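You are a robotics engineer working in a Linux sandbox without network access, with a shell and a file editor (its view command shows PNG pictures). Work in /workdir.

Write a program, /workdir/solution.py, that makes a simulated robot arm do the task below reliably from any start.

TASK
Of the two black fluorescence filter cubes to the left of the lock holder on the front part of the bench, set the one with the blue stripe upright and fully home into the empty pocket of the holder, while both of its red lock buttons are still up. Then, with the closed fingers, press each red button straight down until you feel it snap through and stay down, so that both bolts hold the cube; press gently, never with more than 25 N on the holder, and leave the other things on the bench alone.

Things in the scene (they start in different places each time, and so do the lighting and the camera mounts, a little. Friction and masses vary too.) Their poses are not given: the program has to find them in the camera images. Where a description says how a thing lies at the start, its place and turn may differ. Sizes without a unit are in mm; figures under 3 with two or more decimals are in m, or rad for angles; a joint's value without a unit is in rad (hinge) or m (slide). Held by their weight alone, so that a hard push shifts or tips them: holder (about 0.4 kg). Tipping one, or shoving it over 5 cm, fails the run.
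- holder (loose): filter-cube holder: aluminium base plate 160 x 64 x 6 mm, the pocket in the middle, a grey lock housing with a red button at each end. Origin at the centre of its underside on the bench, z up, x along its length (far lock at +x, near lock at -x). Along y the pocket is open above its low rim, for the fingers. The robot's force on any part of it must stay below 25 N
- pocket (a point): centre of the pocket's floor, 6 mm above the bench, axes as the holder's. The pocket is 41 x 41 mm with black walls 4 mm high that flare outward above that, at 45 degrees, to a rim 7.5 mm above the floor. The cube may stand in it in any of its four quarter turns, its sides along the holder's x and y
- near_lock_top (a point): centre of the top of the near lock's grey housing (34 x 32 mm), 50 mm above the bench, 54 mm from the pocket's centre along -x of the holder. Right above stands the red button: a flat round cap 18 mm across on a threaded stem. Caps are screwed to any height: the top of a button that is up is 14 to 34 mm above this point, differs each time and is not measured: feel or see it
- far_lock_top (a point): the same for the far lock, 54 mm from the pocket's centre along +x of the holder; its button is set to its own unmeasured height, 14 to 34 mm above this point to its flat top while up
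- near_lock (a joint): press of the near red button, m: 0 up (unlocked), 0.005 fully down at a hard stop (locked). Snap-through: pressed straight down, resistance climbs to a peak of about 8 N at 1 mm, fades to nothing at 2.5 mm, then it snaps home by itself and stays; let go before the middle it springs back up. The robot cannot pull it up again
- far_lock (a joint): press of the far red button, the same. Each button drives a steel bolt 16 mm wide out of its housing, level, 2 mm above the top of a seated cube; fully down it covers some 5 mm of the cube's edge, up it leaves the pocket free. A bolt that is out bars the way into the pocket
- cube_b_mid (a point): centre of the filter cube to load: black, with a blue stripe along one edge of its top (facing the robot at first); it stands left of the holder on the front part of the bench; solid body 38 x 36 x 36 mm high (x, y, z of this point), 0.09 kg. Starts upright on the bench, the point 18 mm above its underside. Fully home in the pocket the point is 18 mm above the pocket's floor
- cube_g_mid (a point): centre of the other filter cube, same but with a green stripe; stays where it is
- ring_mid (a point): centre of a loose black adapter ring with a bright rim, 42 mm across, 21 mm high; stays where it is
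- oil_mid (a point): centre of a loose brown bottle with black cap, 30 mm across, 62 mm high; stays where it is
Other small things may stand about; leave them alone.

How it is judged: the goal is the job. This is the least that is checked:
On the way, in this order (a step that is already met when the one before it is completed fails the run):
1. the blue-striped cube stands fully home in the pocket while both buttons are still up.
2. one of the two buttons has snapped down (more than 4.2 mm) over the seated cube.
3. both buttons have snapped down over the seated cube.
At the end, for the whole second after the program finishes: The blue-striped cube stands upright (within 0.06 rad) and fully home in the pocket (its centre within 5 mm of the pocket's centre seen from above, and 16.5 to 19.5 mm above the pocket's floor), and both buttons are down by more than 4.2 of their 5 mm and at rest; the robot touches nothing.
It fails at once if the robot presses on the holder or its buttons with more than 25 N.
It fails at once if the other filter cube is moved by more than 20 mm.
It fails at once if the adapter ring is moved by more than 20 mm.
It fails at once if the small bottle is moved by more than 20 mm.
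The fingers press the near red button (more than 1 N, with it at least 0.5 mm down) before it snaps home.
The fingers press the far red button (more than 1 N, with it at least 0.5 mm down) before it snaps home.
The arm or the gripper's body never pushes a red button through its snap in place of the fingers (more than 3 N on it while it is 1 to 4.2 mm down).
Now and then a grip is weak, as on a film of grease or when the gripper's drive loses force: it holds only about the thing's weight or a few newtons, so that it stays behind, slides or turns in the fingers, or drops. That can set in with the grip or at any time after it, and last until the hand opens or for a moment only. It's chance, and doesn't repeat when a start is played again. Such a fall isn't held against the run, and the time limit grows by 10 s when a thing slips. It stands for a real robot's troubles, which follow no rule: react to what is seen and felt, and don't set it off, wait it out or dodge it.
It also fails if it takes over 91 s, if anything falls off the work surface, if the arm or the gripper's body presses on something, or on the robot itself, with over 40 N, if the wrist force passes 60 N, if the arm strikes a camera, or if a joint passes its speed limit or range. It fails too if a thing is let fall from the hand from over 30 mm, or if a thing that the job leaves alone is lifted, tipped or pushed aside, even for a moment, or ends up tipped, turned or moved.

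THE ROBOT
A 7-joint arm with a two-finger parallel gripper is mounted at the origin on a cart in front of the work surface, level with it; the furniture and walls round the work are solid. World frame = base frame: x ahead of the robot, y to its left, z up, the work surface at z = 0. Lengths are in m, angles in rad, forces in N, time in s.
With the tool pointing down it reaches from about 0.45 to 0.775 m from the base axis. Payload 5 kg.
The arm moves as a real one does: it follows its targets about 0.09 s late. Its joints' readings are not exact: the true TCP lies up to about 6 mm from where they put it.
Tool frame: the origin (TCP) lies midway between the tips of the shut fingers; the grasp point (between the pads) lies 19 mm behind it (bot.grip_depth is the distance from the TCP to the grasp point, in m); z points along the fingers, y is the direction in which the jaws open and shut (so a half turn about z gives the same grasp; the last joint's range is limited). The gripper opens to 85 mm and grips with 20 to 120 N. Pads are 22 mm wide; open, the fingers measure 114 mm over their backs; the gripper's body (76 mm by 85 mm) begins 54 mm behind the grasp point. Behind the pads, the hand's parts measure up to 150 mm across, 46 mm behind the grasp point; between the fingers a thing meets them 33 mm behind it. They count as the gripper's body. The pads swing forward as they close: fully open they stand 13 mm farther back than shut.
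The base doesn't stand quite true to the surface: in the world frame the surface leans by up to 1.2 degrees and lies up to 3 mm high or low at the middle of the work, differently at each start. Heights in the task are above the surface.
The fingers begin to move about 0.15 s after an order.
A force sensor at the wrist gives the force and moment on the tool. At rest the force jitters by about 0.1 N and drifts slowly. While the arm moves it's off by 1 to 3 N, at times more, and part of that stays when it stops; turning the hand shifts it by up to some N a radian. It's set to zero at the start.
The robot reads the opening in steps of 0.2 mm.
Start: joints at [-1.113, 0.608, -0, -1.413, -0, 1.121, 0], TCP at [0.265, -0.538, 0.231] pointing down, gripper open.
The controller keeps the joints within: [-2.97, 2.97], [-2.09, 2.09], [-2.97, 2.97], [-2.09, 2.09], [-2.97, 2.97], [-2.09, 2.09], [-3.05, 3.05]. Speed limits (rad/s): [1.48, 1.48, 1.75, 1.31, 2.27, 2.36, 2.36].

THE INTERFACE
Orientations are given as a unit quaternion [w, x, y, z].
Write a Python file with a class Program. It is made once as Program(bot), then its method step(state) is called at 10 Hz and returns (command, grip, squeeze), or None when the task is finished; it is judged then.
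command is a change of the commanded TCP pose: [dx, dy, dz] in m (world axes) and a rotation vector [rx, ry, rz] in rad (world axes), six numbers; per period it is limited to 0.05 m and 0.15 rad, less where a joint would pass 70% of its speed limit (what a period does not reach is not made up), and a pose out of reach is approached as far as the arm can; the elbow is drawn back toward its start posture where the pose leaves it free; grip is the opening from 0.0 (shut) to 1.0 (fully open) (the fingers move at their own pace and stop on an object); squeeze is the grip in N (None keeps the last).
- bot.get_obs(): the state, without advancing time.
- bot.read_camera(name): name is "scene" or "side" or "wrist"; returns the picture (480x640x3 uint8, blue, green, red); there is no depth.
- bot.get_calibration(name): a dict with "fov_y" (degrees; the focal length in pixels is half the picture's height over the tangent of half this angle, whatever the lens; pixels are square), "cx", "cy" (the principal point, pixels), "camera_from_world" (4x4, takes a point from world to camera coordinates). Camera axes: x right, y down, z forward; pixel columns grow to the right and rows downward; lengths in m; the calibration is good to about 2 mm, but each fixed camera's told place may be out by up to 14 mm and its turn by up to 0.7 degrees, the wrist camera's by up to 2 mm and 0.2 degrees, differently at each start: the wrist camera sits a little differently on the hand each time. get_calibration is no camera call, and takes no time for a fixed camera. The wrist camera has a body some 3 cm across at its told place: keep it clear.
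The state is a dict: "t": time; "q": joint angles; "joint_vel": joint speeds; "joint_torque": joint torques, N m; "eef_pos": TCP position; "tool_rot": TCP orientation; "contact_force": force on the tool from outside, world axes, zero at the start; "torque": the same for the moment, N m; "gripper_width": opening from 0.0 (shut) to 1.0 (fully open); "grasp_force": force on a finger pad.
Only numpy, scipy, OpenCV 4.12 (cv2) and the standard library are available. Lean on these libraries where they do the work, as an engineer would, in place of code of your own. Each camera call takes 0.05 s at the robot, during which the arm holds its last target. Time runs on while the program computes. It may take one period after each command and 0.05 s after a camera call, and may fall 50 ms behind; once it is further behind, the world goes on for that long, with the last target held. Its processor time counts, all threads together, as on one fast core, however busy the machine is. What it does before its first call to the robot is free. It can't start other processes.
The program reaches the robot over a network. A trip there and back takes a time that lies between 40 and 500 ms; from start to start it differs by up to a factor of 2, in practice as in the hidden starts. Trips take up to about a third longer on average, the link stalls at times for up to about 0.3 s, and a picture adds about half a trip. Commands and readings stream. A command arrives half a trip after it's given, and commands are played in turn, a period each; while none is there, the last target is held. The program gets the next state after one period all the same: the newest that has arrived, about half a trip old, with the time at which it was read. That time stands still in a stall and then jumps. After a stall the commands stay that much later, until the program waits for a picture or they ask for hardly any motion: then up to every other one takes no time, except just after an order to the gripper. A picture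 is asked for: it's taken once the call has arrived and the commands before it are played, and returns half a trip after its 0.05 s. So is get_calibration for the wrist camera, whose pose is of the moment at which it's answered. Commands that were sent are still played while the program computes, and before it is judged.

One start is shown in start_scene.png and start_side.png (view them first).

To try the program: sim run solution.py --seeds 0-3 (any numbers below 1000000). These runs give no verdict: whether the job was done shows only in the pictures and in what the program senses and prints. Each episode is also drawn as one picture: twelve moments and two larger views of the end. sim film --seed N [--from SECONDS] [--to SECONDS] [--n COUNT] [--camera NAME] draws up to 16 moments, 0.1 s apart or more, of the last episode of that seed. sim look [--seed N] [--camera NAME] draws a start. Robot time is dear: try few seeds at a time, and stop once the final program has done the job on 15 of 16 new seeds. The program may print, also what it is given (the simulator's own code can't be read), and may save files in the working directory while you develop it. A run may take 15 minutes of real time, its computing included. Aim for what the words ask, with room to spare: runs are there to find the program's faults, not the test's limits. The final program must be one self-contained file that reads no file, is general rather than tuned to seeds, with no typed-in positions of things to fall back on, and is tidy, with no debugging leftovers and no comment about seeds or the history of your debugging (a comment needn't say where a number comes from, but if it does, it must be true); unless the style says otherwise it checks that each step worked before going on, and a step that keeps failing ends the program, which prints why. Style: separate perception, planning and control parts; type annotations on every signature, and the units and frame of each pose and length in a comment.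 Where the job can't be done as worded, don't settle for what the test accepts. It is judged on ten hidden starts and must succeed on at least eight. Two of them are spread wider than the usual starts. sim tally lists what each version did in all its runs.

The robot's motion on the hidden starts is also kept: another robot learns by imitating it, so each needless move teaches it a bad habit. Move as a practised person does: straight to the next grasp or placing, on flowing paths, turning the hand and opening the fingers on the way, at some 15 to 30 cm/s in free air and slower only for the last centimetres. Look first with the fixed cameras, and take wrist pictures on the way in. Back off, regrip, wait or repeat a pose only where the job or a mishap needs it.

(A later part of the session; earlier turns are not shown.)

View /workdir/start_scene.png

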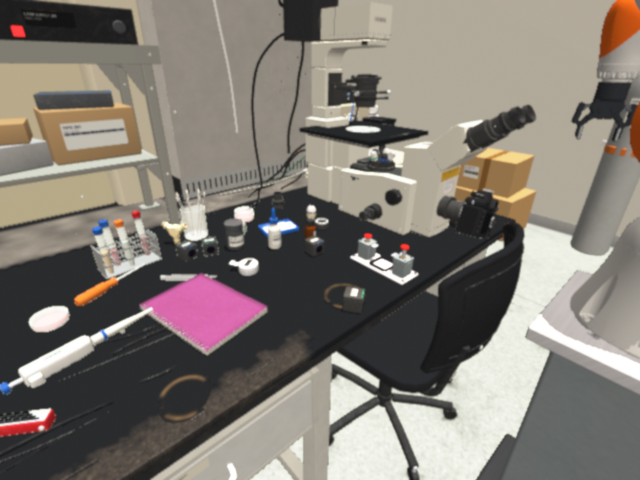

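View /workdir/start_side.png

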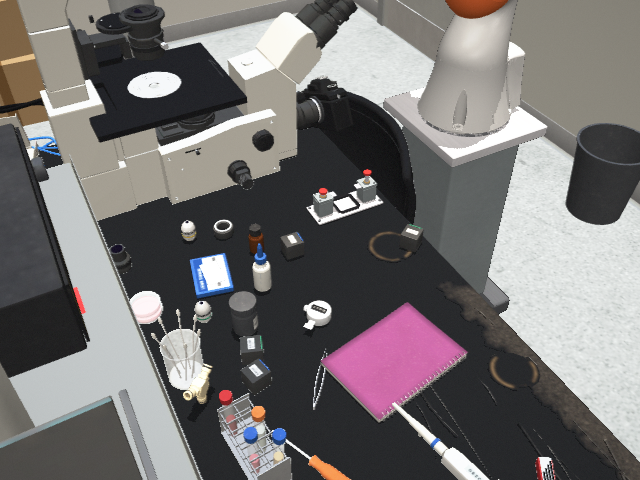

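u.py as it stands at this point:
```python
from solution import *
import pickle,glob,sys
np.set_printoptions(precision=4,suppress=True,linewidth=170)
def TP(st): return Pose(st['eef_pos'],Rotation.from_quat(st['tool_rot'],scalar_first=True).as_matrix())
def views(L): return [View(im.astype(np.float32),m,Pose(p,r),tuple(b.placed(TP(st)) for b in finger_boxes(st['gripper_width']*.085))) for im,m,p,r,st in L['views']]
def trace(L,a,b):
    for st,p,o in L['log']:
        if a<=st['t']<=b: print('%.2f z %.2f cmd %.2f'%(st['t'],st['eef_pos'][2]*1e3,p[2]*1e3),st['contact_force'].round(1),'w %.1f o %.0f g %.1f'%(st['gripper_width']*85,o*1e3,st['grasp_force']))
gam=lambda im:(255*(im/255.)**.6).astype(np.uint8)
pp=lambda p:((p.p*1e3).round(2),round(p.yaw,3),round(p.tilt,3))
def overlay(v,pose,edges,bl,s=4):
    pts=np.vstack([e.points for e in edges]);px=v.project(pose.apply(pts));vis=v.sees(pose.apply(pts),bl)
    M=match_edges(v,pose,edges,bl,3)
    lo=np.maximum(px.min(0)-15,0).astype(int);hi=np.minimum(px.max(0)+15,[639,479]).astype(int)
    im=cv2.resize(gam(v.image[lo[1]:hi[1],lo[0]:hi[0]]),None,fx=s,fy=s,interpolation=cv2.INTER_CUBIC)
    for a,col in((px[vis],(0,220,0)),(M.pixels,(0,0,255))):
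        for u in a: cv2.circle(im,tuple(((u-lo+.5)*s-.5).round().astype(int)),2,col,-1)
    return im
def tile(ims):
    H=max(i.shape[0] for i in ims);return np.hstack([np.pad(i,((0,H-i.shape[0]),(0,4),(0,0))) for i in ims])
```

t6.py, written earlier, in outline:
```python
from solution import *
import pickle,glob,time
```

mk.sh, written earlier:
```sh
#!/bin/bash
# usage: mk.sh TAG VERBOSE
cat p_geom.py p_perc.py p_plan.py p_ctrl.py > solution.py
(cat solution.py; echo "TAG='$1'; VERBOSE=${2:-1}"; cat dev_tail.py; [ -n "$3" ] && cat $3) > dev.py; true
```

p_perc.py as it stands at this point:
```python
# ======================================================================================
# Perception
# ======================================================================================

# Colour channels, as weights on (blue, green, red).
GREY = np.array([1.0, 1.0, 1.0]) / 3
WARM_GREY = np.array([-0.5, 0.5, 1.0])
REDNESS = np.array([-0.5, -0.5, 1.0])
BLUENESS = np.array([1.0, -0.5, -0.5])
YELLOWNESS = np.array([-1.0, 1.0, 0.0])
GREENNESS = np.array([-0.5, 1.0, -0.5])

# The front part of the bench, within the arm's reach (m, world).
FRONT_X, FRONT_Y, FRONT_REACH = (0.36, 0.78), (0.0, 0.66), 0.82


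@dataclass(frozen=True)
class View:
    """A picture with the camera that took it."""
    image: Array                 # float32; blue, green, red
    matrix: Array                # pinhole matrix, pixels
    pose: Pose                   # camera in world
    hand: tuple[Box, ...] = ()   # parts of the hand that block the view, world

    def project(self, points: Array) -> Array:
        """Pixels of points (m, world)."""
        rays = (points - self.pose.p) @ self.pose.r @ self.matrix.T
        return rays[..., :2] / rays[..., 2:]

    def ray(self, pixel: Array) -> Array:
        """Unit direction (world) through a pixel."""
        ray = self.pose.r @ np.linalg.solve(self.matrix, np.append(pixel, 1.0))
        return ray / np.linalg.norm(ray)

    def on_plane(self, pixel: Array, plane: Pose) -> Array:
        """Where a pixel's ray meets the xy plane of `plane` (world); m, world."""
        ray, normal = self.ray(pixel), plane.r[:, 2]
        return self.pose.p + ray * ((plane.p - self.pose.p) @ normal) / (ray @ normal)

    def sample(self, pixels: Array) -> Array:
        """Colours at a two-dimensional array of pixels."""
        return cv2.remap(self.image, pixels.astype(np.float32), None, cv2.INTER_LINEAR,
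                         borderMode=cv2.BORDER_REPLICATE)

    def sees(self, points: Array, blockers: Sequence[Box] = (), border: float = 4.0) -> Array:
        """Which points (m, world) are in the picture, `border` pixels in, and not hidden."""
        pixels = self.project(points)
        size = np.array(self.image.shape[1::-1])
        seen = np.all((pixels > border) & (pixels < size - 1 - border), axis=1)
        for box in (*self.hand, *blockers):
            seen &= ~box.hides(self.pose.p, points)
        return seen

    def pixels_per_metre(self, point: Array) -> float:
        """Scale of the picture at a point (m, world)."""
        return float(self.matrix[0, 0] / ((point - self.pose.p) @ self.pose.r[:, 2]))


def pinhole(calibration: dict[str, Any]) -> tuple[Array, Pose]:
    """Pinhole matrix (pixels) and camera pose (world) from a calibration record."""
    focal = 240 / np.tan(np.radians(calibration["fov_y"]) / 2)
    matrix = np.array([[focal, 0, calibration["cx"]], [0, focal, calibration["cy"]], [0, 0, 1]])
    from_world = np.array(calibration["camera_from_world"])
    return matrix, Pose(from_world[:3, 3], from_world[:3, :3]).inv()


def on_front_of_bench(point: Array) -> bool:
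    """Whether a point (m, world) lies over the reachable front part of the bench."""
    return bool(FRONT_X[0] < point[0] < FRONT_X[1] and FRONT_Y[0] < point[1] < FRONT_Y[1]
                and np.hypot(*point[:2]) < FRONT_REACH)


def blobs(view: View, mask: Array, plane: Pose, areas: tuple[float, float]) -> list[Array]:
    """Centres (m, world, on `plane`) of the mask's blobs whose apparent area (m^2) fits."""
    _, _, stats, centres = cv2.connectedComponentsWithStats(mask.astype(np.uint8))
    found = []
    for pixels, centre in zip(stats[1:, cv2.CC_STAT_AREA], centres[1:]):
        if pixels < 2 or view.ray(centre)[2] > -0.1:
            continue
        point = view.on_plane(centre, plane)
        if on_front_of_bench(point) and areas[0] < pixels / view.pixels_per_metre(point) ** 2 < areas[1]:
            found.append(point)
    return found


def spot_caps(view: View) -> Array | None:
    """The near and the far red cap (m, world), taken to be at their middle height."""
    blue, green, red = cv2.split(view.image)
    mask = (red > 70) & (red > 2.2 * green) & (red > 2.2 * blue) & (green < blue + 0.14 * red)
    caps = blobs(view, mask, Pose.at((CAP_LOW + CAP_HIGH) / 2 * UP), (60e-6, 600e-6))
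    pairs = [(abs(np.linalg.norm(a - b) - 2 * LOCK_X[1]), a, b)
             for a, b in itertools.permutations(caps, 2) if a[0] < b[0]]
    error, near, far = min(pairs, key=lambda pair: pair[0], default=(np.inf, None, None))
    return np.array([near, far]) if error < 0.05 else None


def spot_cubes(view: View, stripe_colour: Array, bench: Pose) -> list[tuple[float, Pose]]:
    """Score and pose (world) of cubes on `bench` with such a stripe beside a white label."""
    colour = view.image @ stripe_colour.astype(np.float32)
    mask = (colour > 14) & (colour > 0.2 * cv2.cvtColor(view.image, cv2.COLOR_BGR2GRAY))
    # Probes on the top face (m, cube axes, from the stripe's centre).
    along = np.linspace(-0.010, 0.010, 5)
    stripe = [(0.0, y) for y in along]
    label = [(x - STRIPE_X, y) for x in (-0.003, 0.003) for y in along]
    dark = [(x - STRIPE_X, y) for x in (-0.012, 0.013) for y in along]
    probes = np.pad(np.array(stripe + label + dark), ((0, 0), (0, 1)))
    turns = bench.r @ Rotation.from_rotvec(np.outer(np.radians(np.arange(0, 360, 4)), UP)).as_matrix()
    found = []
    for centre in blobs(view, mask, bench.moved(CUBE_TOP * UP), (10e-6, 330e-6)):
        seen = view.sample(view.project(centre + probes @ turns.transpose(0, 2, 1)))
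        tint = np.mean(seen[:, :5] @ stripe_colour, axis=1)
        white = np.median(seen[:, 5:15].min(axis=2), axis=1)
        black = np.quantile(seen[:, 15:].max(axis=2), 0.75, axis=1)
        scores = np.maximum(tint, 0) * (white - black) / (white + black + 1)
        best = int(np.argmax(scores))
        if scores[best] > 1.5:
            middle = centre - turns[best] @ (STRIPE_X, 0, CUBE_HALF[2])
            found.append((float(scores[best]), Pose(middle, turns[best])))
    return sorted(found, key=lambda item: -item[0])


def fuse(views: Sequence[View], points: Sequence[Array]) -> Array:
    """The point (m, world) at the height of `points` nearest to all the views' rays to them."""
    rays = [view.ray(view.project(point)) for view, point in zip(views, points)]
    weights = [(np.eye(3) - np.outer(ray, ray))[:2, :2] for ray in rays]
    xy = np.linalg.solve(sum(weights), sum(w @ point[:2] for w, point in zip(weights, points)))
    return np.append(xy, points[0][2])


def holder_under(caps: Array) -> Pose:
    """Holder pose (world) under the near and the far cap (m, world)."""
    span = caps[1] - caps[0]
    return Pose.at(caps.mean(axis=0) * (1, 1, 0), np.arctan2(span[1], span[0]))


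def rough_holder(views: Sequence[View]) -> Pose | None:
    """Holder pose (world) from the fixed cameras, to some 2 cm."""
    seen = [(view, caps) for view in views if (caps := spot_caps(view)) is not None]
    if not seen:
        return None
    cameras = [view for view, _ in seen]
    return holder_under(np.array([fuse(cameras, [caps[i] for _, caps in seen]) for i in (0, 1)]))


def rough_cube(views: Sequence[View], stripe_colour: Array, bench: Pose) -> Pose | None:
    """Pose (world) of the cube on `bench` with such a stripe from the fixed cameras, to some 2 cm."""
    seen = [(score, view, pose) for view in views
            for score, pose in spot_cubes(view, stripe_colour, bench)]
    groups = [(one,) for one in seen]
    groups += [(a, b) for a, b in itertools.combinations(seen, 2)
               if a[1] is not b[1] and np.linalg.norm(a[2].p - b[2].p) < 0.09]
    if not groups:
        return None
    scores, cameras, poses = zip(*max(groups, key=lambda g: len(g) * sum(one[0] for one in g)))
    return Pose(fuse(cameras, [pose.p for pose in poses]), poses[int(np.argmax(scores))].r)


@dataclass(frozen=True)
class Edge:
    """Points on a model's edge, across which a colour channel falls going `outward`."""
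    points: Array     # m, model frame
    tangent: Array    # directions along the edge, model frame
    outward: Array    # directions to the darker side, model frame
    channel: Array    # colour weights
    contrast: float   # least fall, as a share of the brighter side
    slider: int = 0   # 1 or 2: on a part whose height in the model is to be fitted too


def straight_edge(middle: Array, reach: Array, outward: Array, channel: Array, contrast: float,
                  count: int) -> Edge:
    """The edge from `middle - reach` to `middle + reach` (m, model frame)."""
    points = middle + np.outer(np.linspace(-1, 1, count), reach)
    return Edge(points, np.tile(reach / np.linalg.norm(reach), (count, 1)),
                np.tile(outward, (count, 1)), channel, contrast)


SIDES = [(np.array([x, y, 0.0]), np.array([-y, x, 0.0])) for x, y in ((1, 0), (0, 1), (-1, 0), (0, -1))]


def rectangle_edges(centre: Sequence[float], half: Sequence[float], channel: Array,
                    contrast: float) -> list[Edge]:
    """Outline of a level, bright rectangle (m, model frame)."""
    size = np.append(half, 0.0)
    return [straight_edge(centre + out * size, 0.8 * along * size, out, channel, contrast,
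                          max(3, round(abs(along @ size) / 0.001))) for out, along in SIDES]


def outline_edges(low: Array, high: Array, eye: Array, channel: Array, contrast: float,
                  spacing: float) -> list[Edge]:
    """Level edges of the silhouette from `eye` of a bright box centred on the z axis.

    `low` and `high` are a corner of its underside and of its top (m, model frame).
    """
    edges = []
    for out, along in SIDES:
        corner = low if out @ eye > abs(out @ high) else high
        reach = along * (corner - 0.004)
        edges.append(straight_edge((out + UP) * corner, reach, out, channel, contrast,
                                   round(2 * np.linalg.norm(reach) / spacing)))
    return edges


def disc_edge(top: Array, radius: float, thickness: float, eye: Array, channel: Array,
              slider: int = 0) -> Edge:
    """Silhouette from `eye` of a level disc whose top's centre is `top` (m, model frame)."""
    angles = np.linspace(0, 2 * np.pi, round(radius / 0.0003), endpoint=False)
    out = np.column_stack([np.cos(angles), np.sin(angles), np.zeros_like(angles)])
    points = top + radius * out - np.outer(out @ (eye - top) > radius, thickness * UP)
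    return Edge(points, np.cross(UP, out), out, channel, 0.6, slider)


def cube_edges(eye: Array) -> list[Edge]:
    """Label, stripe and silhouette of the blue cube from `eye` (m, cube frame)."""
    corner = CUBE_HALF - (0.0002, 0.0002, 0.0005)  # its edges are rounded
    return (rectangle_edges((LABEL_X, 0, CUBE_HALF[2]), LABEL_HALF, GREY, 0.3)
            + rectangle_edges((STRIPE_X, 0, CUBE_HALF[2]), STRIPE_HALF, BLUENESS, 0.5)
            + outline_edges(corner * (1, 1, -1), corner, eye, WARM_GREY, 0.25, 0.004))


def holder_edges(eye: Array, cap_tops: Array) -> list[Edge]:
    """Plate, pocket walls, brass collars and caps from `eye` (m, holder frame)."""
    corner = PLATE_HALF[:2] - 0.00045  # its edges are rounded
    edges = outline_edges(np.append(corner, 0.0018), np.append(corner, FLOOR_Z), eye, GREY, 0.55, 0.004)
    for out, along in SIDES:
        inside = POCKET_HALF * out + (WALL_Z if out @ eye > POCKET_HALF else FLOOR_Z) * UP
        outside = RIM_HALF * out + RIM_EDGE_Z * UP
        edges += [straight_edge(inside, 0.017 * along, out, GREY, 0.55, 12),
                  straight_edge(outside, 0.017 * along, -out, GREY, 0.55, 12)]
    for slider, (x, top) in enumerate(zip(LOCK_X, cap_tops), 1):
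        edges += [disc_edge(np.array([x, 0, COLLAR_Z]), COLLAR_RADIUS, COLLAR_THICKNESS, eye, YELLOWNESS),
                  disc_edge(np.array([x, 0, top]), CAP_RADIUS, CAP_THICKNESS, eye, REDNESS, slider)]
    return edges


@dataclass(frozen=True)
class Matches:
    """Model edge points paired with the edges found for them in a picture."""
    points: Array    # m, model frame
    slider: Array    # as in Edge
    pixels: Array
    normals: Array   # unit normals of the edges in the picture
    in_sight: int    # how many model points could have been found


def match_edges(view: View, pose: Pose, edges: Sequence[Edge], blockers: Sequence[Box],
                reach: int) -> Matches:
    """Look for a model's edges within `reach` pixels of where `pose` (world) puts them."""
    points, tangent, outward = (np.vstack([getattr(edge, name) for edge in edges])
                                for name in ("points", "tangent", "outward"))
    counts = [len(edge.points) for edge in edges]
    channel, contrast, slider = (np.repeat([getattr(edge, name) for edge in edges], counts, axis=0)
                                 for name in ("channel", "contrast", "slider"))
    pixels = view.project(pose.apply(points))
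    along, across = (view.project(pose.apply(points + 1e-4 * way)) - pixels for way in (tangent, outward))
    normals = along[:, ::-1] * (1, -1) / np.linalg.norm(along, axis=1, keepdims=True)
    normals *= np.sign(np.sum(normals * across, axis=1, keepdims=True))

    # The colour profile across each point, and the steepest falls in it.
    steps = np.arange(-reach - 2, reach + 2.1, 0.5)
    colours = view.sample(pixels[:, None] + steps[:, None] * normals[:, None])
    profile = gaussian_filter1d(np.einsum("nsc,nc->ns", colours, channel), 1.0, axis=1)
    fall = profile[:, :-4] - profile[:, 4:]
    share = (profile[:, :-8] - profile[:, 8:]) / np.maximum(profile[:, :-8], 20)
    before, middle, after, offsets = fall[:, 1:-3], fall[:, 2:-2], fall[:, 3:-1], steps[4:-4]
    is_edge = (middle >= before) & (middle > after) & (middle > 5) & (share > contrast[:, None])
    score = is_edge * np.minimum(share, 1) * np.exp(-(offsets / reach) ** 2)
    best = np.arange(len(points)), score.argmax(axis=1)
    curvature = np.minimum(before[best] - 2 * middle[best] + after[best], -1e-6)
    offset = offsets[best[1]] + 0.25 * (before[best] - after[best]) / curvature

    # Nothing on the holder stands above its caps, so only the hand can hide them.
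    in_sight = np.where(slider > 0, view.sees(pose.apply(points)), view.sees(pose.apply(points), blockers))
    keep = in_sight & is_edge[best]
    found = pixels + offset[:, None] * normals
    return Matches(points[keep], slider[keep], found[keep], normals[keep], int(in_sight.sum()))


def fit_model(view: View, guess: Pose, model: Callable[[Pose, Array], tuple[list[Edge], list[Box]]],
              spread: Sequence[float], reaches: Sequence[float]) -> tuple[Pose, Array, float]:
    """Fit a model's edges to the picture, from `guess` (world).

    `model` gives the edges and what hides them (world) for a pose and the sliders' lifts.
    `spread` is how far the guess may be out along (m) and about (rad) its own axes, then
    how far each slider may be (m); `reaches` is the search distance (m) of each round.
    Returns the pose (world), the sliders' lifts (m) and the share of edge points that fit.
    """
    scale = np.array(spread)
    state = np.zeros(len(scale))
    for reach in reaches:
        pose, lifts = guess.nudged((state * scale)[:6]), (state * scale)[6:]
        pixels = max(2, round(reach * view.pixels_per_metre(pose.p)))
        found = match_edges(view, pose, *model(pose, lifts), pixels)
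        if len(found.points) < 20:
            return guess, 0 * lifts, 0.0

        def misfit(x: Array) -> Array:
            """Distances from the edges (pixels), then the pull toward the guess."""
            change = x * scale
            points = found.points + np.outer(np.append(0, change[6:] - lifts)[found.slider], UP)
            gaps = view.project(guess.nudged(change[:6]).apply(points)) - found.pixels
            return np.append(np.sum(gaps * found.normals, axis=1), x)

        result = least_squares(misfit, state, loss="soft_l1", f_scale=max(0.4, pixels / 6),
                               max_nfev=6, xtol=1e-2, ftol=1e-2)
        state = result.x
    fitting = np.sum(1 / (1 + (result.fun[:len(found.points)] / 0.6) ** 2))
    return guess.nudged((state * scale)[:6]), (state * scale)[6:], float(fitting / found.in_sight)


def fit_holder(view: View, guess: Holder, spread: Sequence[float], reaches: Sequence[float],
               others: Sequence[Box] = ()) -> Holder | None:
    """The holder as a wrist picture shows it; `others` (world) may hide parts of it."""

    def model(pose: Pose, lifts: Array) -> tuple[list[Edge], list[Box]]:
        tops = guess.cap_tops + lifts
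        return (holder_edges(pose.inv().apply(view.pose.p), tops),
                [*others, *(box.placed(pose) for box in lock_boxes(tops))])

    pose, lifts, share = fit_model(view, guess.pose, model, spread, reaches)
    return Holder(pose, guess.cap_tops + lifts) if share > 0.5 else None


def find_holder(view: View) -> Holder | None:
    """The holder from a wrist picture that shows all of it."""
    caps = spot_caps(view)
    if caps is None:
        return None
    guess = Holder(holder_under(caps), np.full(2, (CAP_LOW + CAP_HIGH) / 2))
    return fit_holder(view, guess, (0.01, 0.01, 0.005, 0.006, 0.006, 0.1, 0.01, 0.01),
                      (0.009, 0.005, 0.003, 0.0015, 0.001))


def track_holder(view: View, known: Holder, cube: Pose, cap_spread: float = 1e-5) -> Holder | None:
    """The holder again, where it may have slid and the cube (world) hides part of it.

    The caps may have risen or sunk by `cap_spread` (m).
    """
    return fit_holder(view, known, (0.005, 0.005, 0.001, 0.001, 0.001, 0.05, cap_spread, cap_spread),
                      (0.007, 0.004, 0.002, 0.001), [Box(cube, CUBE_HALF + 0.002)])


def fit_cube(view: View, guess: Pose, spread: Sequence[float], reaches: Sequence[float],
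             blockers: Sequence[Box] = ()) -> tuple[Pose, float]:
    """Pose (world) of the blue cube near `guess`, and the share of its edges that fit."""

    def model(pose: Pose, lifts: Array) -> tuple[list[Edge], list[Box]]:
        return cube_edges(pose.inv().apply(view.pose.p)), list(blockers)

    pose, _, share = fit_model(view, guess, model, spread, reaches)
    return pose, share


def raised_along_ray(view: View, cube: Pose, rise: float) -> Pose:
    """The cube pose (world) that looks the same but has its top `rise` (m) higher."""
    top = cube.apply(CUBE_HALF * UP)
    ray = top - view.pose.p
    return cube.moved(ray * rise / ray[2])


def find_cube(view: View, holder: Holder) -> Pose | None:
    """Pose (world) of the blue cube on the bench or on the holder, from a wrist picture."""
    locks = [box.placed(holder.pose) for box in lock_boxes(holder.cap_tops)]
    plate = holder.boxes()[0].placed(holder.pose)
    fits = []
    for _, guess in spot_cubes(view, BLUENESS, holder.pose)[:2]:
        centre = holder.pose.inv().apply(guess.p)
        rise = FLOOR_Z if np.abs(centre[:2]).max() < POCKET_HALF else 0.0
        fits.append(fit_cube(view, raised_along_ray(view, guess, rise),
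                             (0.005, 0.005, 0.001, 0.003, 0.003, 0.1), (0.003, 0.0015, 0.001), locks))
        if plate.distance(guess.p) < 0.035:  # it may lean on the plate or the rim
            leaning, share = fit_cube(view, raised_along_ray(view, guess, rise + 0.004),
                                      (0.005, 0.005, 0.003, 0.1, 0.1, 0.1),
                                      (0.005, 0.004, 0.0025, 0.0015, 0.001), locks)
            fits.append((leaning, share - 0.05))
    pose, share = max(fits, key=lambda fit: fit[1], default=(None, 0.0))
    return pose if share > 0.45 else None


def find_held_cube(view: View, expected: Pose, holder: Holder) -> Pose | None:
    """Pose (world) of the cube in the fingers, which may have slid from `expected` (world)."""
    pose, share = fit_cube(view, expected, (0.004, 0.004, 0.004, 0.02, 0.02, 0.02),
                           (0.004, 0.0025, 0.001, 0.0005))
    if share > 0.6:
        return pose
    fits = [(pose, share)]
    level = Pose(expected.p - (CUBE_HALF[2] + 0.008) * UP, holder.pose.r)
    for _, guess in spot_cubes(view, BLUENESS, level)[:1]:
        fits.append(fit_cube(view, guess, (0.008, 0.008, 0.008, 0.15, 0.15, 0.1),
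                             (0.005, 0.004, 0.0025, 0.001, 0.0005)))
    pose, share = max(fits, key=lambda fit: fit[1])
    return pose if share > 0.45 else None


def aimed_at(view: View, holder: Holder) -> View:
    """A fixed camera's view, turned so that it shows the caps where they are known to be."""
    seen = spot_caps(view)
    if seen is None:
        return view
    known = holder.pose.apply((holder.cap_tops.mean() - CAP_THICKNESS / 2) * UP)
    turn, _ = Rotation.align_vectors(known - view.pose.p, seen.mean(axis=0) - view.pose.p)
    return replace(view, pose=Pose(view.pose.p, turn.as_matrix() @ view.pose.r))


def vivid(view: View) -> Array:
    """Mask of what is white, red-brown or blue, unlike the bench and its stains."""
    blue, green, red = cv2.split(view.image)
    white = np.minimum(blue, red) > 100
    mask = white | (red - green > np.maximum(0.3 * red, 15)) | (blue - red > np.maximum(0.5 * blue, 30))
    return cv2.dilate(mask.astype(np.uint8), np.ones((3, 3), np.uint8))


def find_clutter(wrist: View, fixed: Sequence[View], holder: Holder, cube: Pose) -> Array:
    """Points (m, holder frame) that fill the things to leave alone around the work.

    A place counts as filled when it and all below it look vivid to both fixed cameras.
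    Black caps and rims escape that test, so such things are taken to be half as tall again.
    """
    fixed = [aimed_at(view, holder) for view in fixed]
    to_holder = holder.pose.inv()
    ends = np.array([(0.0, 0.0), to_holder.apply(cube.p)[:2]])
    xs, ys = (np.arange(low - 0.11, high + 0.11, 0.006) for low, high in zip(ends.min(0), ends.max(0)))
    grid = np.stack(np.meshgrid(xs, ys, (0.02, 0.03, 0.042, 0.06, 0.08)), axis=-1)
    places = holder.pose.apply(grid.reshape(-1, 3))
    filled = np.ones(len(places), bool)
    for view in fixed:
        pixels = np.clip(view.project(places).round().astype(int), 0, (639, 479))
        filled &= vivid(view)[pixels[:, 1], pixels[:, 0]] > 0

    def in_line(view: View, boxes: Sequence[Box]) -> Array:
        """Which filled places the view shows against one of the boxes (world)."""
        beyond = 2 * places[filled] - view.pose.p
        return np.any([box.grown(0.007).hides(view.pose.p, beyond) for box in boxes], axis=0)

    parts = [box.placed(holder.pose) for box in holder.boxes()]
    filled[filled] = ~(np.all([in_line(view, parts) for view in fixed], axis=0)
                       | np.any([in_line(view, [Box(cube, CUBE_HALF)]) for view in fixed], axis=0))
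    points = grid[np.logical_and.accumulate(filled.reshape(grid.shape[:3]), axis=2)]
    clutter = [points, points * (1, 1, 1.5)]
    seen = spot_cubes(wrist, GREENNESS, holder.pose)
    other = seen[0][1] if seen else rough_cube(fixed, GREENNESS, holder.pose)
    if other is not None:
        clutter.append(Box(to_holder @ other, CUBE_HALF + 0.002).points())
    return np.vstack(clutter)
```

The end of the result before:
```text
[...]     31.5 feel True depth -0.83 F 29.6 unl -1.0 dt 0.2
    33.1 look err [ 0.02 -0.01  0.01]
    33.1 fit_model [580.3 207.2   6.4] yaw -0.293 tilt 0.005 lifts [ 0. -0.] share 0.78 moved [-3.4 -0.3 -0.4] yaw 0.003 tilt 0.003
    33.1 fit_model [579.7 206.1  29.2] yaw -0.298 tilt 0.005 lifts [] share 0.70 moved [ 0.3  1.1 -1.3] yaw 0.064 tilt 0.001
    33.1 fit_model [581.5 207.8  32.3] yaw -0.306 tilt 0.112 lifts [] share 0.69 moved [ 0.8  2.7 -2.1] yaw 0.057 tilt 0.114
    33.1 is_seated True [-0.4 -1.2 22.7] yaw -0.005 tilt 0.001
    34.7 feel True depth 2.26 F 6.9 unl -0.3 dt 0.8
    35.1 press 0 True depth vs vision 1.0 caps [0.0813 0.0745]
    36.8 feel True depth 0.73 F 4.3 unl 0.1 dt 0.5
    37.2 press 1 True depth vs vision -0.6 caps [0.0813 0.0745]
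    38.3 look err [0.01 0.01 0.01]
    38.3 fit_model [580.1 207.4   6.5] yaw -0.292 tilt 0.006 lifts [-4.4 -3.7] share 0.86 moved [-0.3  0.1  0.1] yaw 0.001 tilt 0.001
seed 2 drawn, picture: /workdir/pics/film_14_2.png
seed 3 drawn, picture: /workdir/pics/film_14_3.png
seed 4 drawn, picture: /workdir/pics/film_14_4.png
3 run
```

```bash
cd /workdir; python3 - <<'E'
from u import *
o=[];w=[]
for f,i in(('d/r_b_1624.pkl',2),('d/r_b_1625.pkl',2),('d/r_b_1625.pkl',3)):
    L=pickle.load(open(f,'rb'));vs=views(L);H=find_holder(vs[0]);v=vs[i];H=track_holder(v,H,H.pose@Pose.at(SEAT));c=find_cube(v,H)
    o.append(overlay(v,c,cube_edges(c.inv().apply(v.pose.p)),[],s=5));w.append(gam(v.image))
w2=[gam(vs[k].image) for k in(4,7,-1)]
a=tile(o);cv2.imwrite('d/a.png',np.vstack([np.pad(a,((0,0),(0,max(0,1920-a.shape[1])),(0,0)))[:,:1920],np.hstack(w),np.hstack(w2)]))
trace(L,34,35.6);trace(L,36.2,37.6)
E
```

View /workdir/d/a.png

```text
34.02 z 95.15 cmd 92.00 [ 0.6 -0.1 -0.9] w 0.0 o 0 g 0.0
34.12 z 92.43 cmd 91.20 [ 0.7  0.1 -0.6] w 0.0 o 0 g 0.0
34.22 z 92.00 cmd 90.40 [ 0.7 -0.3  0.3] w 0.0 o 0 g 0.0
34.32 z 91.88 cmd 90.28 [0.9 0.  0.3] w 0.0 o 0 g 0.0
34.42 z 91.21 cmd 89.61 [ 0.5 -0.2  0.1] w 0.0 o 0 g 0.0
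34.52 z 90.52 cmd 88.92 [ 0.3 -0.1  0. ] w 0.0 o 0 g 0.0
34.62 z 90.21 cmd 88.61 [0.4 0.1 1.7] w 0.0 o 0 g 0.6
34.72 z 89.73 cmd 87.61 [-1.  -0.3  6.7] w 0.0 o 0 g 3.2
34.82 z 89.20 cmd 86.83 [-1.2  0.2  7.2] w 0.0 o 0 g 3.9
34.92 z 88.72 cmd 86.83 [-0.8  0.2  6.5] w 0.0 o 0 g 3.3
35.02 z 87.76 cmd 86.83 [0.7 0.3 0.3] w -0.0 o 0 g 0.1
35.12 z 86.97 cmd 89.61 [ 0.7 -0.  -0.1] w 0.0 o 0 g 0.0
35.22 z 86.84 cmd 96.25 [ 0.5  0.2 -0. ] w 0.0 o 0 g 0.0
35.32 z 87.23 cmd 101.17 [ 0.5 -0.1 -0.8] w 0.0 o 0 g 0.0
35.42 z 90.12 cmd 104.05 [-0.2  0.3 -1.3] w 0.0 o 0 g 0.0
35.52 z 95.88 cmd 105.26 [-0.9  0.3  0.2] w 0.0 o 0 g 0.0
36.22 z 99.14 cmd 84.65 [ 1.8 -0.2 -0. ] w 0.0 o 0 g 0.0
36.32 z 93.26 cmd 84.65 [0.8 0.2 0.1] w 0.0 o 0 g 0.0
36.42 z 87.93 cmd 84.65 [ 0.5 -0.3 -0.3] w 0.0 o 0 g 0.0
36.52 z 85.09 cmd 83.85 [ 0.3  0.  -0.7] w 0.0 o 0 g 0.0
36.62 z 84.65 cmd 83.06 [0.3 0.1 0.1] w 0.0 o 0 g 0.0
36.72 z 84.54 cmd 82.94 [ 0.4  0.1 -0. ] w 0.0 o 0 g 0.0
36.82 z 83.92 cmd 81.94 [-0.4  0.1  4.3] w 0.0 o 0 g 2.1
36.92 z 83.41 cmd 81.02 [-0.8  0.3  7.5] w 0.0 o 0 g 3.8
37.02 z 83.10 cmd 81.02 [-1.2  0.1  8.1] w 0.0 o 0 g 3.9
37.12 z 82.21 cmd 81.02 [-0.3  0.1  3.8] w -0.0 o 0 g 2.0
37.22 z 81.21 cmd 83.89 [ 0.3  0.1 -0.3] w 0.0 o 0 g 0.0
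37.32 z 81.02 cmd 92.46 [ 0.5 -0.3 -0.3] w 0.0 o 0 g 0.0
37.42 z 81.42 cmd 105.25 [ 0.4  0.3 -0.5] w 0.0 o 0 g 0.0
37.52 z 84.63 cmd 118.86 [ 0.5 -0.5 -1.1] w 0.0 o 0 g 0.0
```

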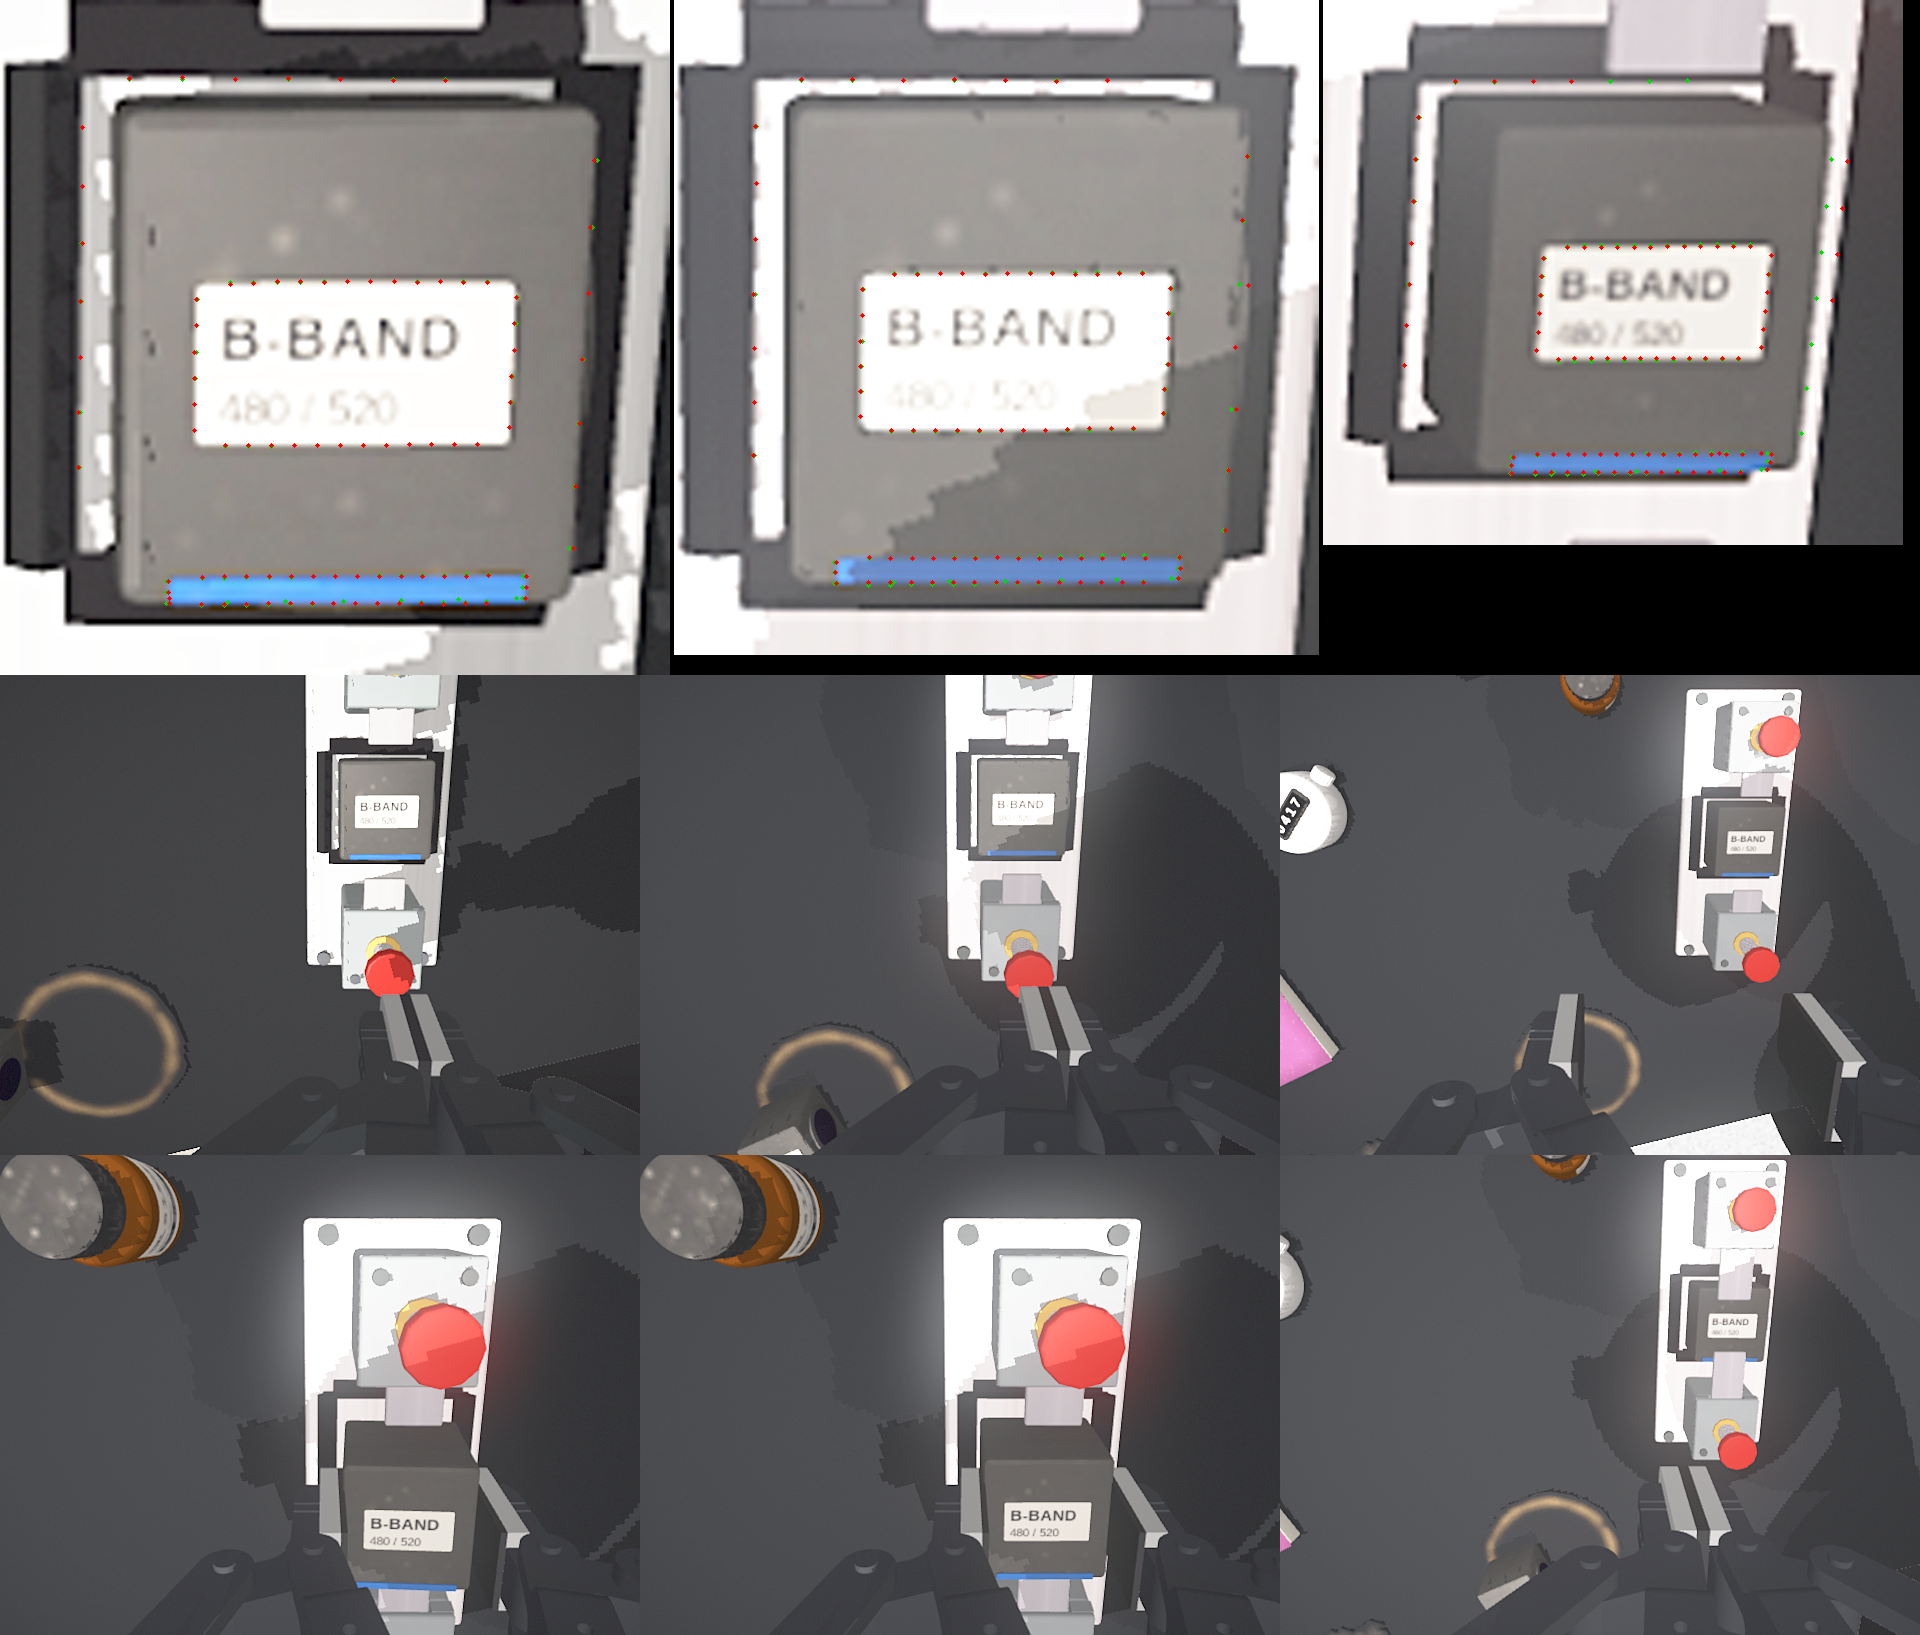

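```bash
cd /workdir; python3 - <<'E'
s=open('p_perc.py').read()
s=s.replace('''    contrast: float   # least fall, as a share of the brighter side
''','''    contrast: float   # least fall, as a share of the brighter side; if negative, a rise counts too
''')
s=s.replace('''    fall = profile[:, :-4] - profile[:, 4:]
    share = (profile[:, :-8] - profile[:, 8:]) / np.maximum(profile[:, :-8], 20)
''','''    inner, outer = profile[:, :-8], profile[:, 8:]
    fall, share = profile[:, :-4] - profile[:, 4:], (inner - outer) / np.maximum(inner, outer).clip(20)
    either = contrast < 0
    fall[either], share[either] = np.abs(fall[either]), np.abs(share[either])
''').replace('(share > contrast[:, None])','(share > np.abs(contrast)[:, None])')
s=s.replace('score = is_edge * np.minimum(share, 1) * np.exp','score = is_edge * np.minimum(share, 2 * np.abs(contrast)[:, None]) * np.exp')
a=s.index('def outline_edges');b=s.index('def disc_edge')
s=s[:a]+'''def outline_edges(centre: Array, half: Array, eye: Array, channel: Array, contrast: float) -> list[Edge]:
    """Silhouette from `eye` of a box with the given centre and half sizes (m, model frame)."""
    edges = []
    for along, first, second in ((0, 1, 2), (1, 2, 0), (2, 0, 1)):
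        reach = np.eye(3)[along] * (half - 0.003)
        count = round(reach[along] / 0.0017)
        for signs in itertools.product((-1, 1), repeat=2) if count > 1 else ():
            faces = np.eye(3)[[first, second]] * np.array(signs)[:, None]
            middle = centre + faces.sum(axis=0) * half
            if np.prod(faces @ (eye - middle)) < 0:  # one face is turned to the eye, one away
                edges.append(straight_edge(middle, reach, faces.sum(axis=0), channel, contrast, count))
    return edges


'''+s[b:]
s=s.replace('''    corner = CUBE_HALF - (0.0002, 0.0002, 0.0005)  # its edges are rounded
''','').replace('outline_edges(corner * (1, 1, -1), corner, eye, WARM_GREY, 0.25, 0.004))','outline_edges(np.zeros(3), CUBE_HALF - 0.0003, eye, WARM_GREY, -0.2))')
s=s.replace('''    corner = PLATE_HALF[:2] - 0.00045  # its edges are rounded
    edges = outline_edges(np.append(corner, 0.0018), np.append(corner, FLOOR_Z), eye, GREY, 0.55, 0.004)
''','''    # The plate's edges are rounded, so it shows a little smaller than it is.
    edges = outline_edges(0.0039 * UP, PLATE_HALF - (0.00045, 0.00045, 0.0009), eye, GREY, 0.55)
''')
open('p_perc.py','w').write(s)
E
./mk.sh c; cat > t8.py <<'E'
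from u import *
import t6
S=[]  # (view, pose0, kind)
def flat(v,H,k):
    g=spot_cubes(v,BLUENESS,H.pose)[0][1];r=FLOOR_Z if k=='seat' else 0
    c,q=fit_cube(v,raised_along_ray(v,g,r),(.005,.005,1e-4 if r else .002,1e-4,1e-4,.1),(.003,.0015,.001));S.append((v,c,k))
for f,seat,bench,held in(('d/r_b_1624.pkl',(2,3,4),(0,),((1,0),)),('d/r_b_1625.pkl',(2,3,5,6),(0,),((1,0),)),('d/r_b_1626.pkl',(),(0,2),((1,0),)),('d/r_a_1481.pkl',(),(2,4),((1,0),(3,np.pi/2),(5,0),(7,0)))):
    L=pickle.load(open(f,'rb'));vs=views(L);H=find_holder(vs[0])
    for i in seat: flat(vs[i],track_holder(vs[i],H,H.pose@Pose.at(SEAT)),'seat')
    for i in bench: flat(vs[i],H,'bench')
    for i,y in held:
        c=find_held_cube(vs[i],TP(L['views'][i][4])@POINTING_DOWN@Pose.at((0,0,.004),y),H);S.append((vs[i],c,'held'))
names='lx ly lcx lz sx shx shy sz inset bloomL bloomS'.split()
x0=np.array([6.1,12.1,0,18.1,-17.8,1,14,18.2,.3,0,0]);sig=np.array([1,1,1,.3,1,1,1,.5,.1,.5,.5])
def model(eye,m):
    m=m/1e3;E=rectangle_edges((m[2],0,m[3]),(.006,.012),GREY,.3)+rectangle_edges((m[4],0,m[7]),(.001,.014),BLUENESS,.5)
    dl=[(m[0]-.006,m[1]-.012,0)]*4+[(m[5]-.001,m[6]-.014,0)]*4
    E=[replace(e,points=e.points+e.outward*d) for e,d in zip(E,dl)]
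    return E+[replace(e,points=e.points-e.outward*m[8]) for e in outline_edges(np.zeros(3),CUBE_HALF,eye,WARM_GREY,-.2)]
n=len(x0);x=np.r_[x0,np.zeros(6*len(S))]
pr={'seat':[9,9,.3,2,2,99],'bench':[9,9,1.5,5,5,99],'held':[9,9,9,20,20,99]}
for reach in(3,3,2,2):
    M=[]
    for k,(v,c,kind) in enumerate(S):
        P=c.nudged(x[n+6*k:n+6*k+6]/1e3);eye=P.inv().apply(v.pose.p);E=model(eye,x0);p0=np.vstack([e.points for e in E]);E=model(eye,x[:n]);pts=np.vstack([e.points for e in E])
        m=match_edges(v,P,E,[],reach);idx=np.array([np.abs(pts-a).sum(1).argmin() for a in m.points])
        J=np.stack([(np.vstack([e.points for e in model(eye,x0+np.eye(n)[i])])-p0)[idx] for i in range(n)],-1)
        cls=np.repeat([0]*4+[1]*4+[2]*(len(E)-8),[len(e.points) for e in E])[idx];M.append((v,c,p0[idx],J,m,cls))
    def res(x,sp=False):
        r=[((v.project(c.nudged(x[n+6*k:n+6*k+6]/1e3).apply(p+J@(x[:n]-x0)))-m.pixels)*m.normals).sum(1)+np.r_[x[9:11],0][cls] for k,(v,c,p,J,m,cls) in enumerate(M)]
        if sp:return r
        return np.concatenate(r+[(x[:n]-x0)/sig]+[x[n+6*k:n+6*k+6]/np.array(pr[s[2]])*2 for k,s in enumerate(S)])
    x=least_squares(res,x,loss='soft_l1',f_scale=.3,max_nfev=8).x
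print(dict(zip(names,x[:n].round(2).tolist())))
for k,r in enumerate(res(x,True)):print(S[k][2],[round(float(np.median(abs(r[M[k][5]==c]))),2) for c in range(3)],(M[k][5]==2).sum(),x[n+6*k:n+6*k+6].round(1))
E
python3 t8.py | tail -24
```

```text
[ 0.506   0.106  -0.0006] [-0.0222 -0.0116] [0.0832 0.0692] [0.4747 0.403  0.0185] 961 0.0742037296295166 0.03448200225830078 0.05194401741027832
    (array([0.5065, 0.1067, 0.0002]), array([0.0823, 0.0689]))
    (array([ 0.5065,  0.1065, -0.0004]), array([0.0825, 0.0689]))
Traceback (most recent call last):
  File "/workdir/t8.py", line 2, in <module>
    import t6
  File "/workdir/t6.py", line 18, in <module>
    s=plan_survey(v.matrix,T.inv()@v.pose,H.pose,C.p,.015);print(g[1].p,g[1].yaw,[p.p for p in r],s.p,s.yaw,t1-t,t2-t1,time.time()-t2)
TypeError: plan_survey() missing 1 required positional argument: 'cube_doubt'
```

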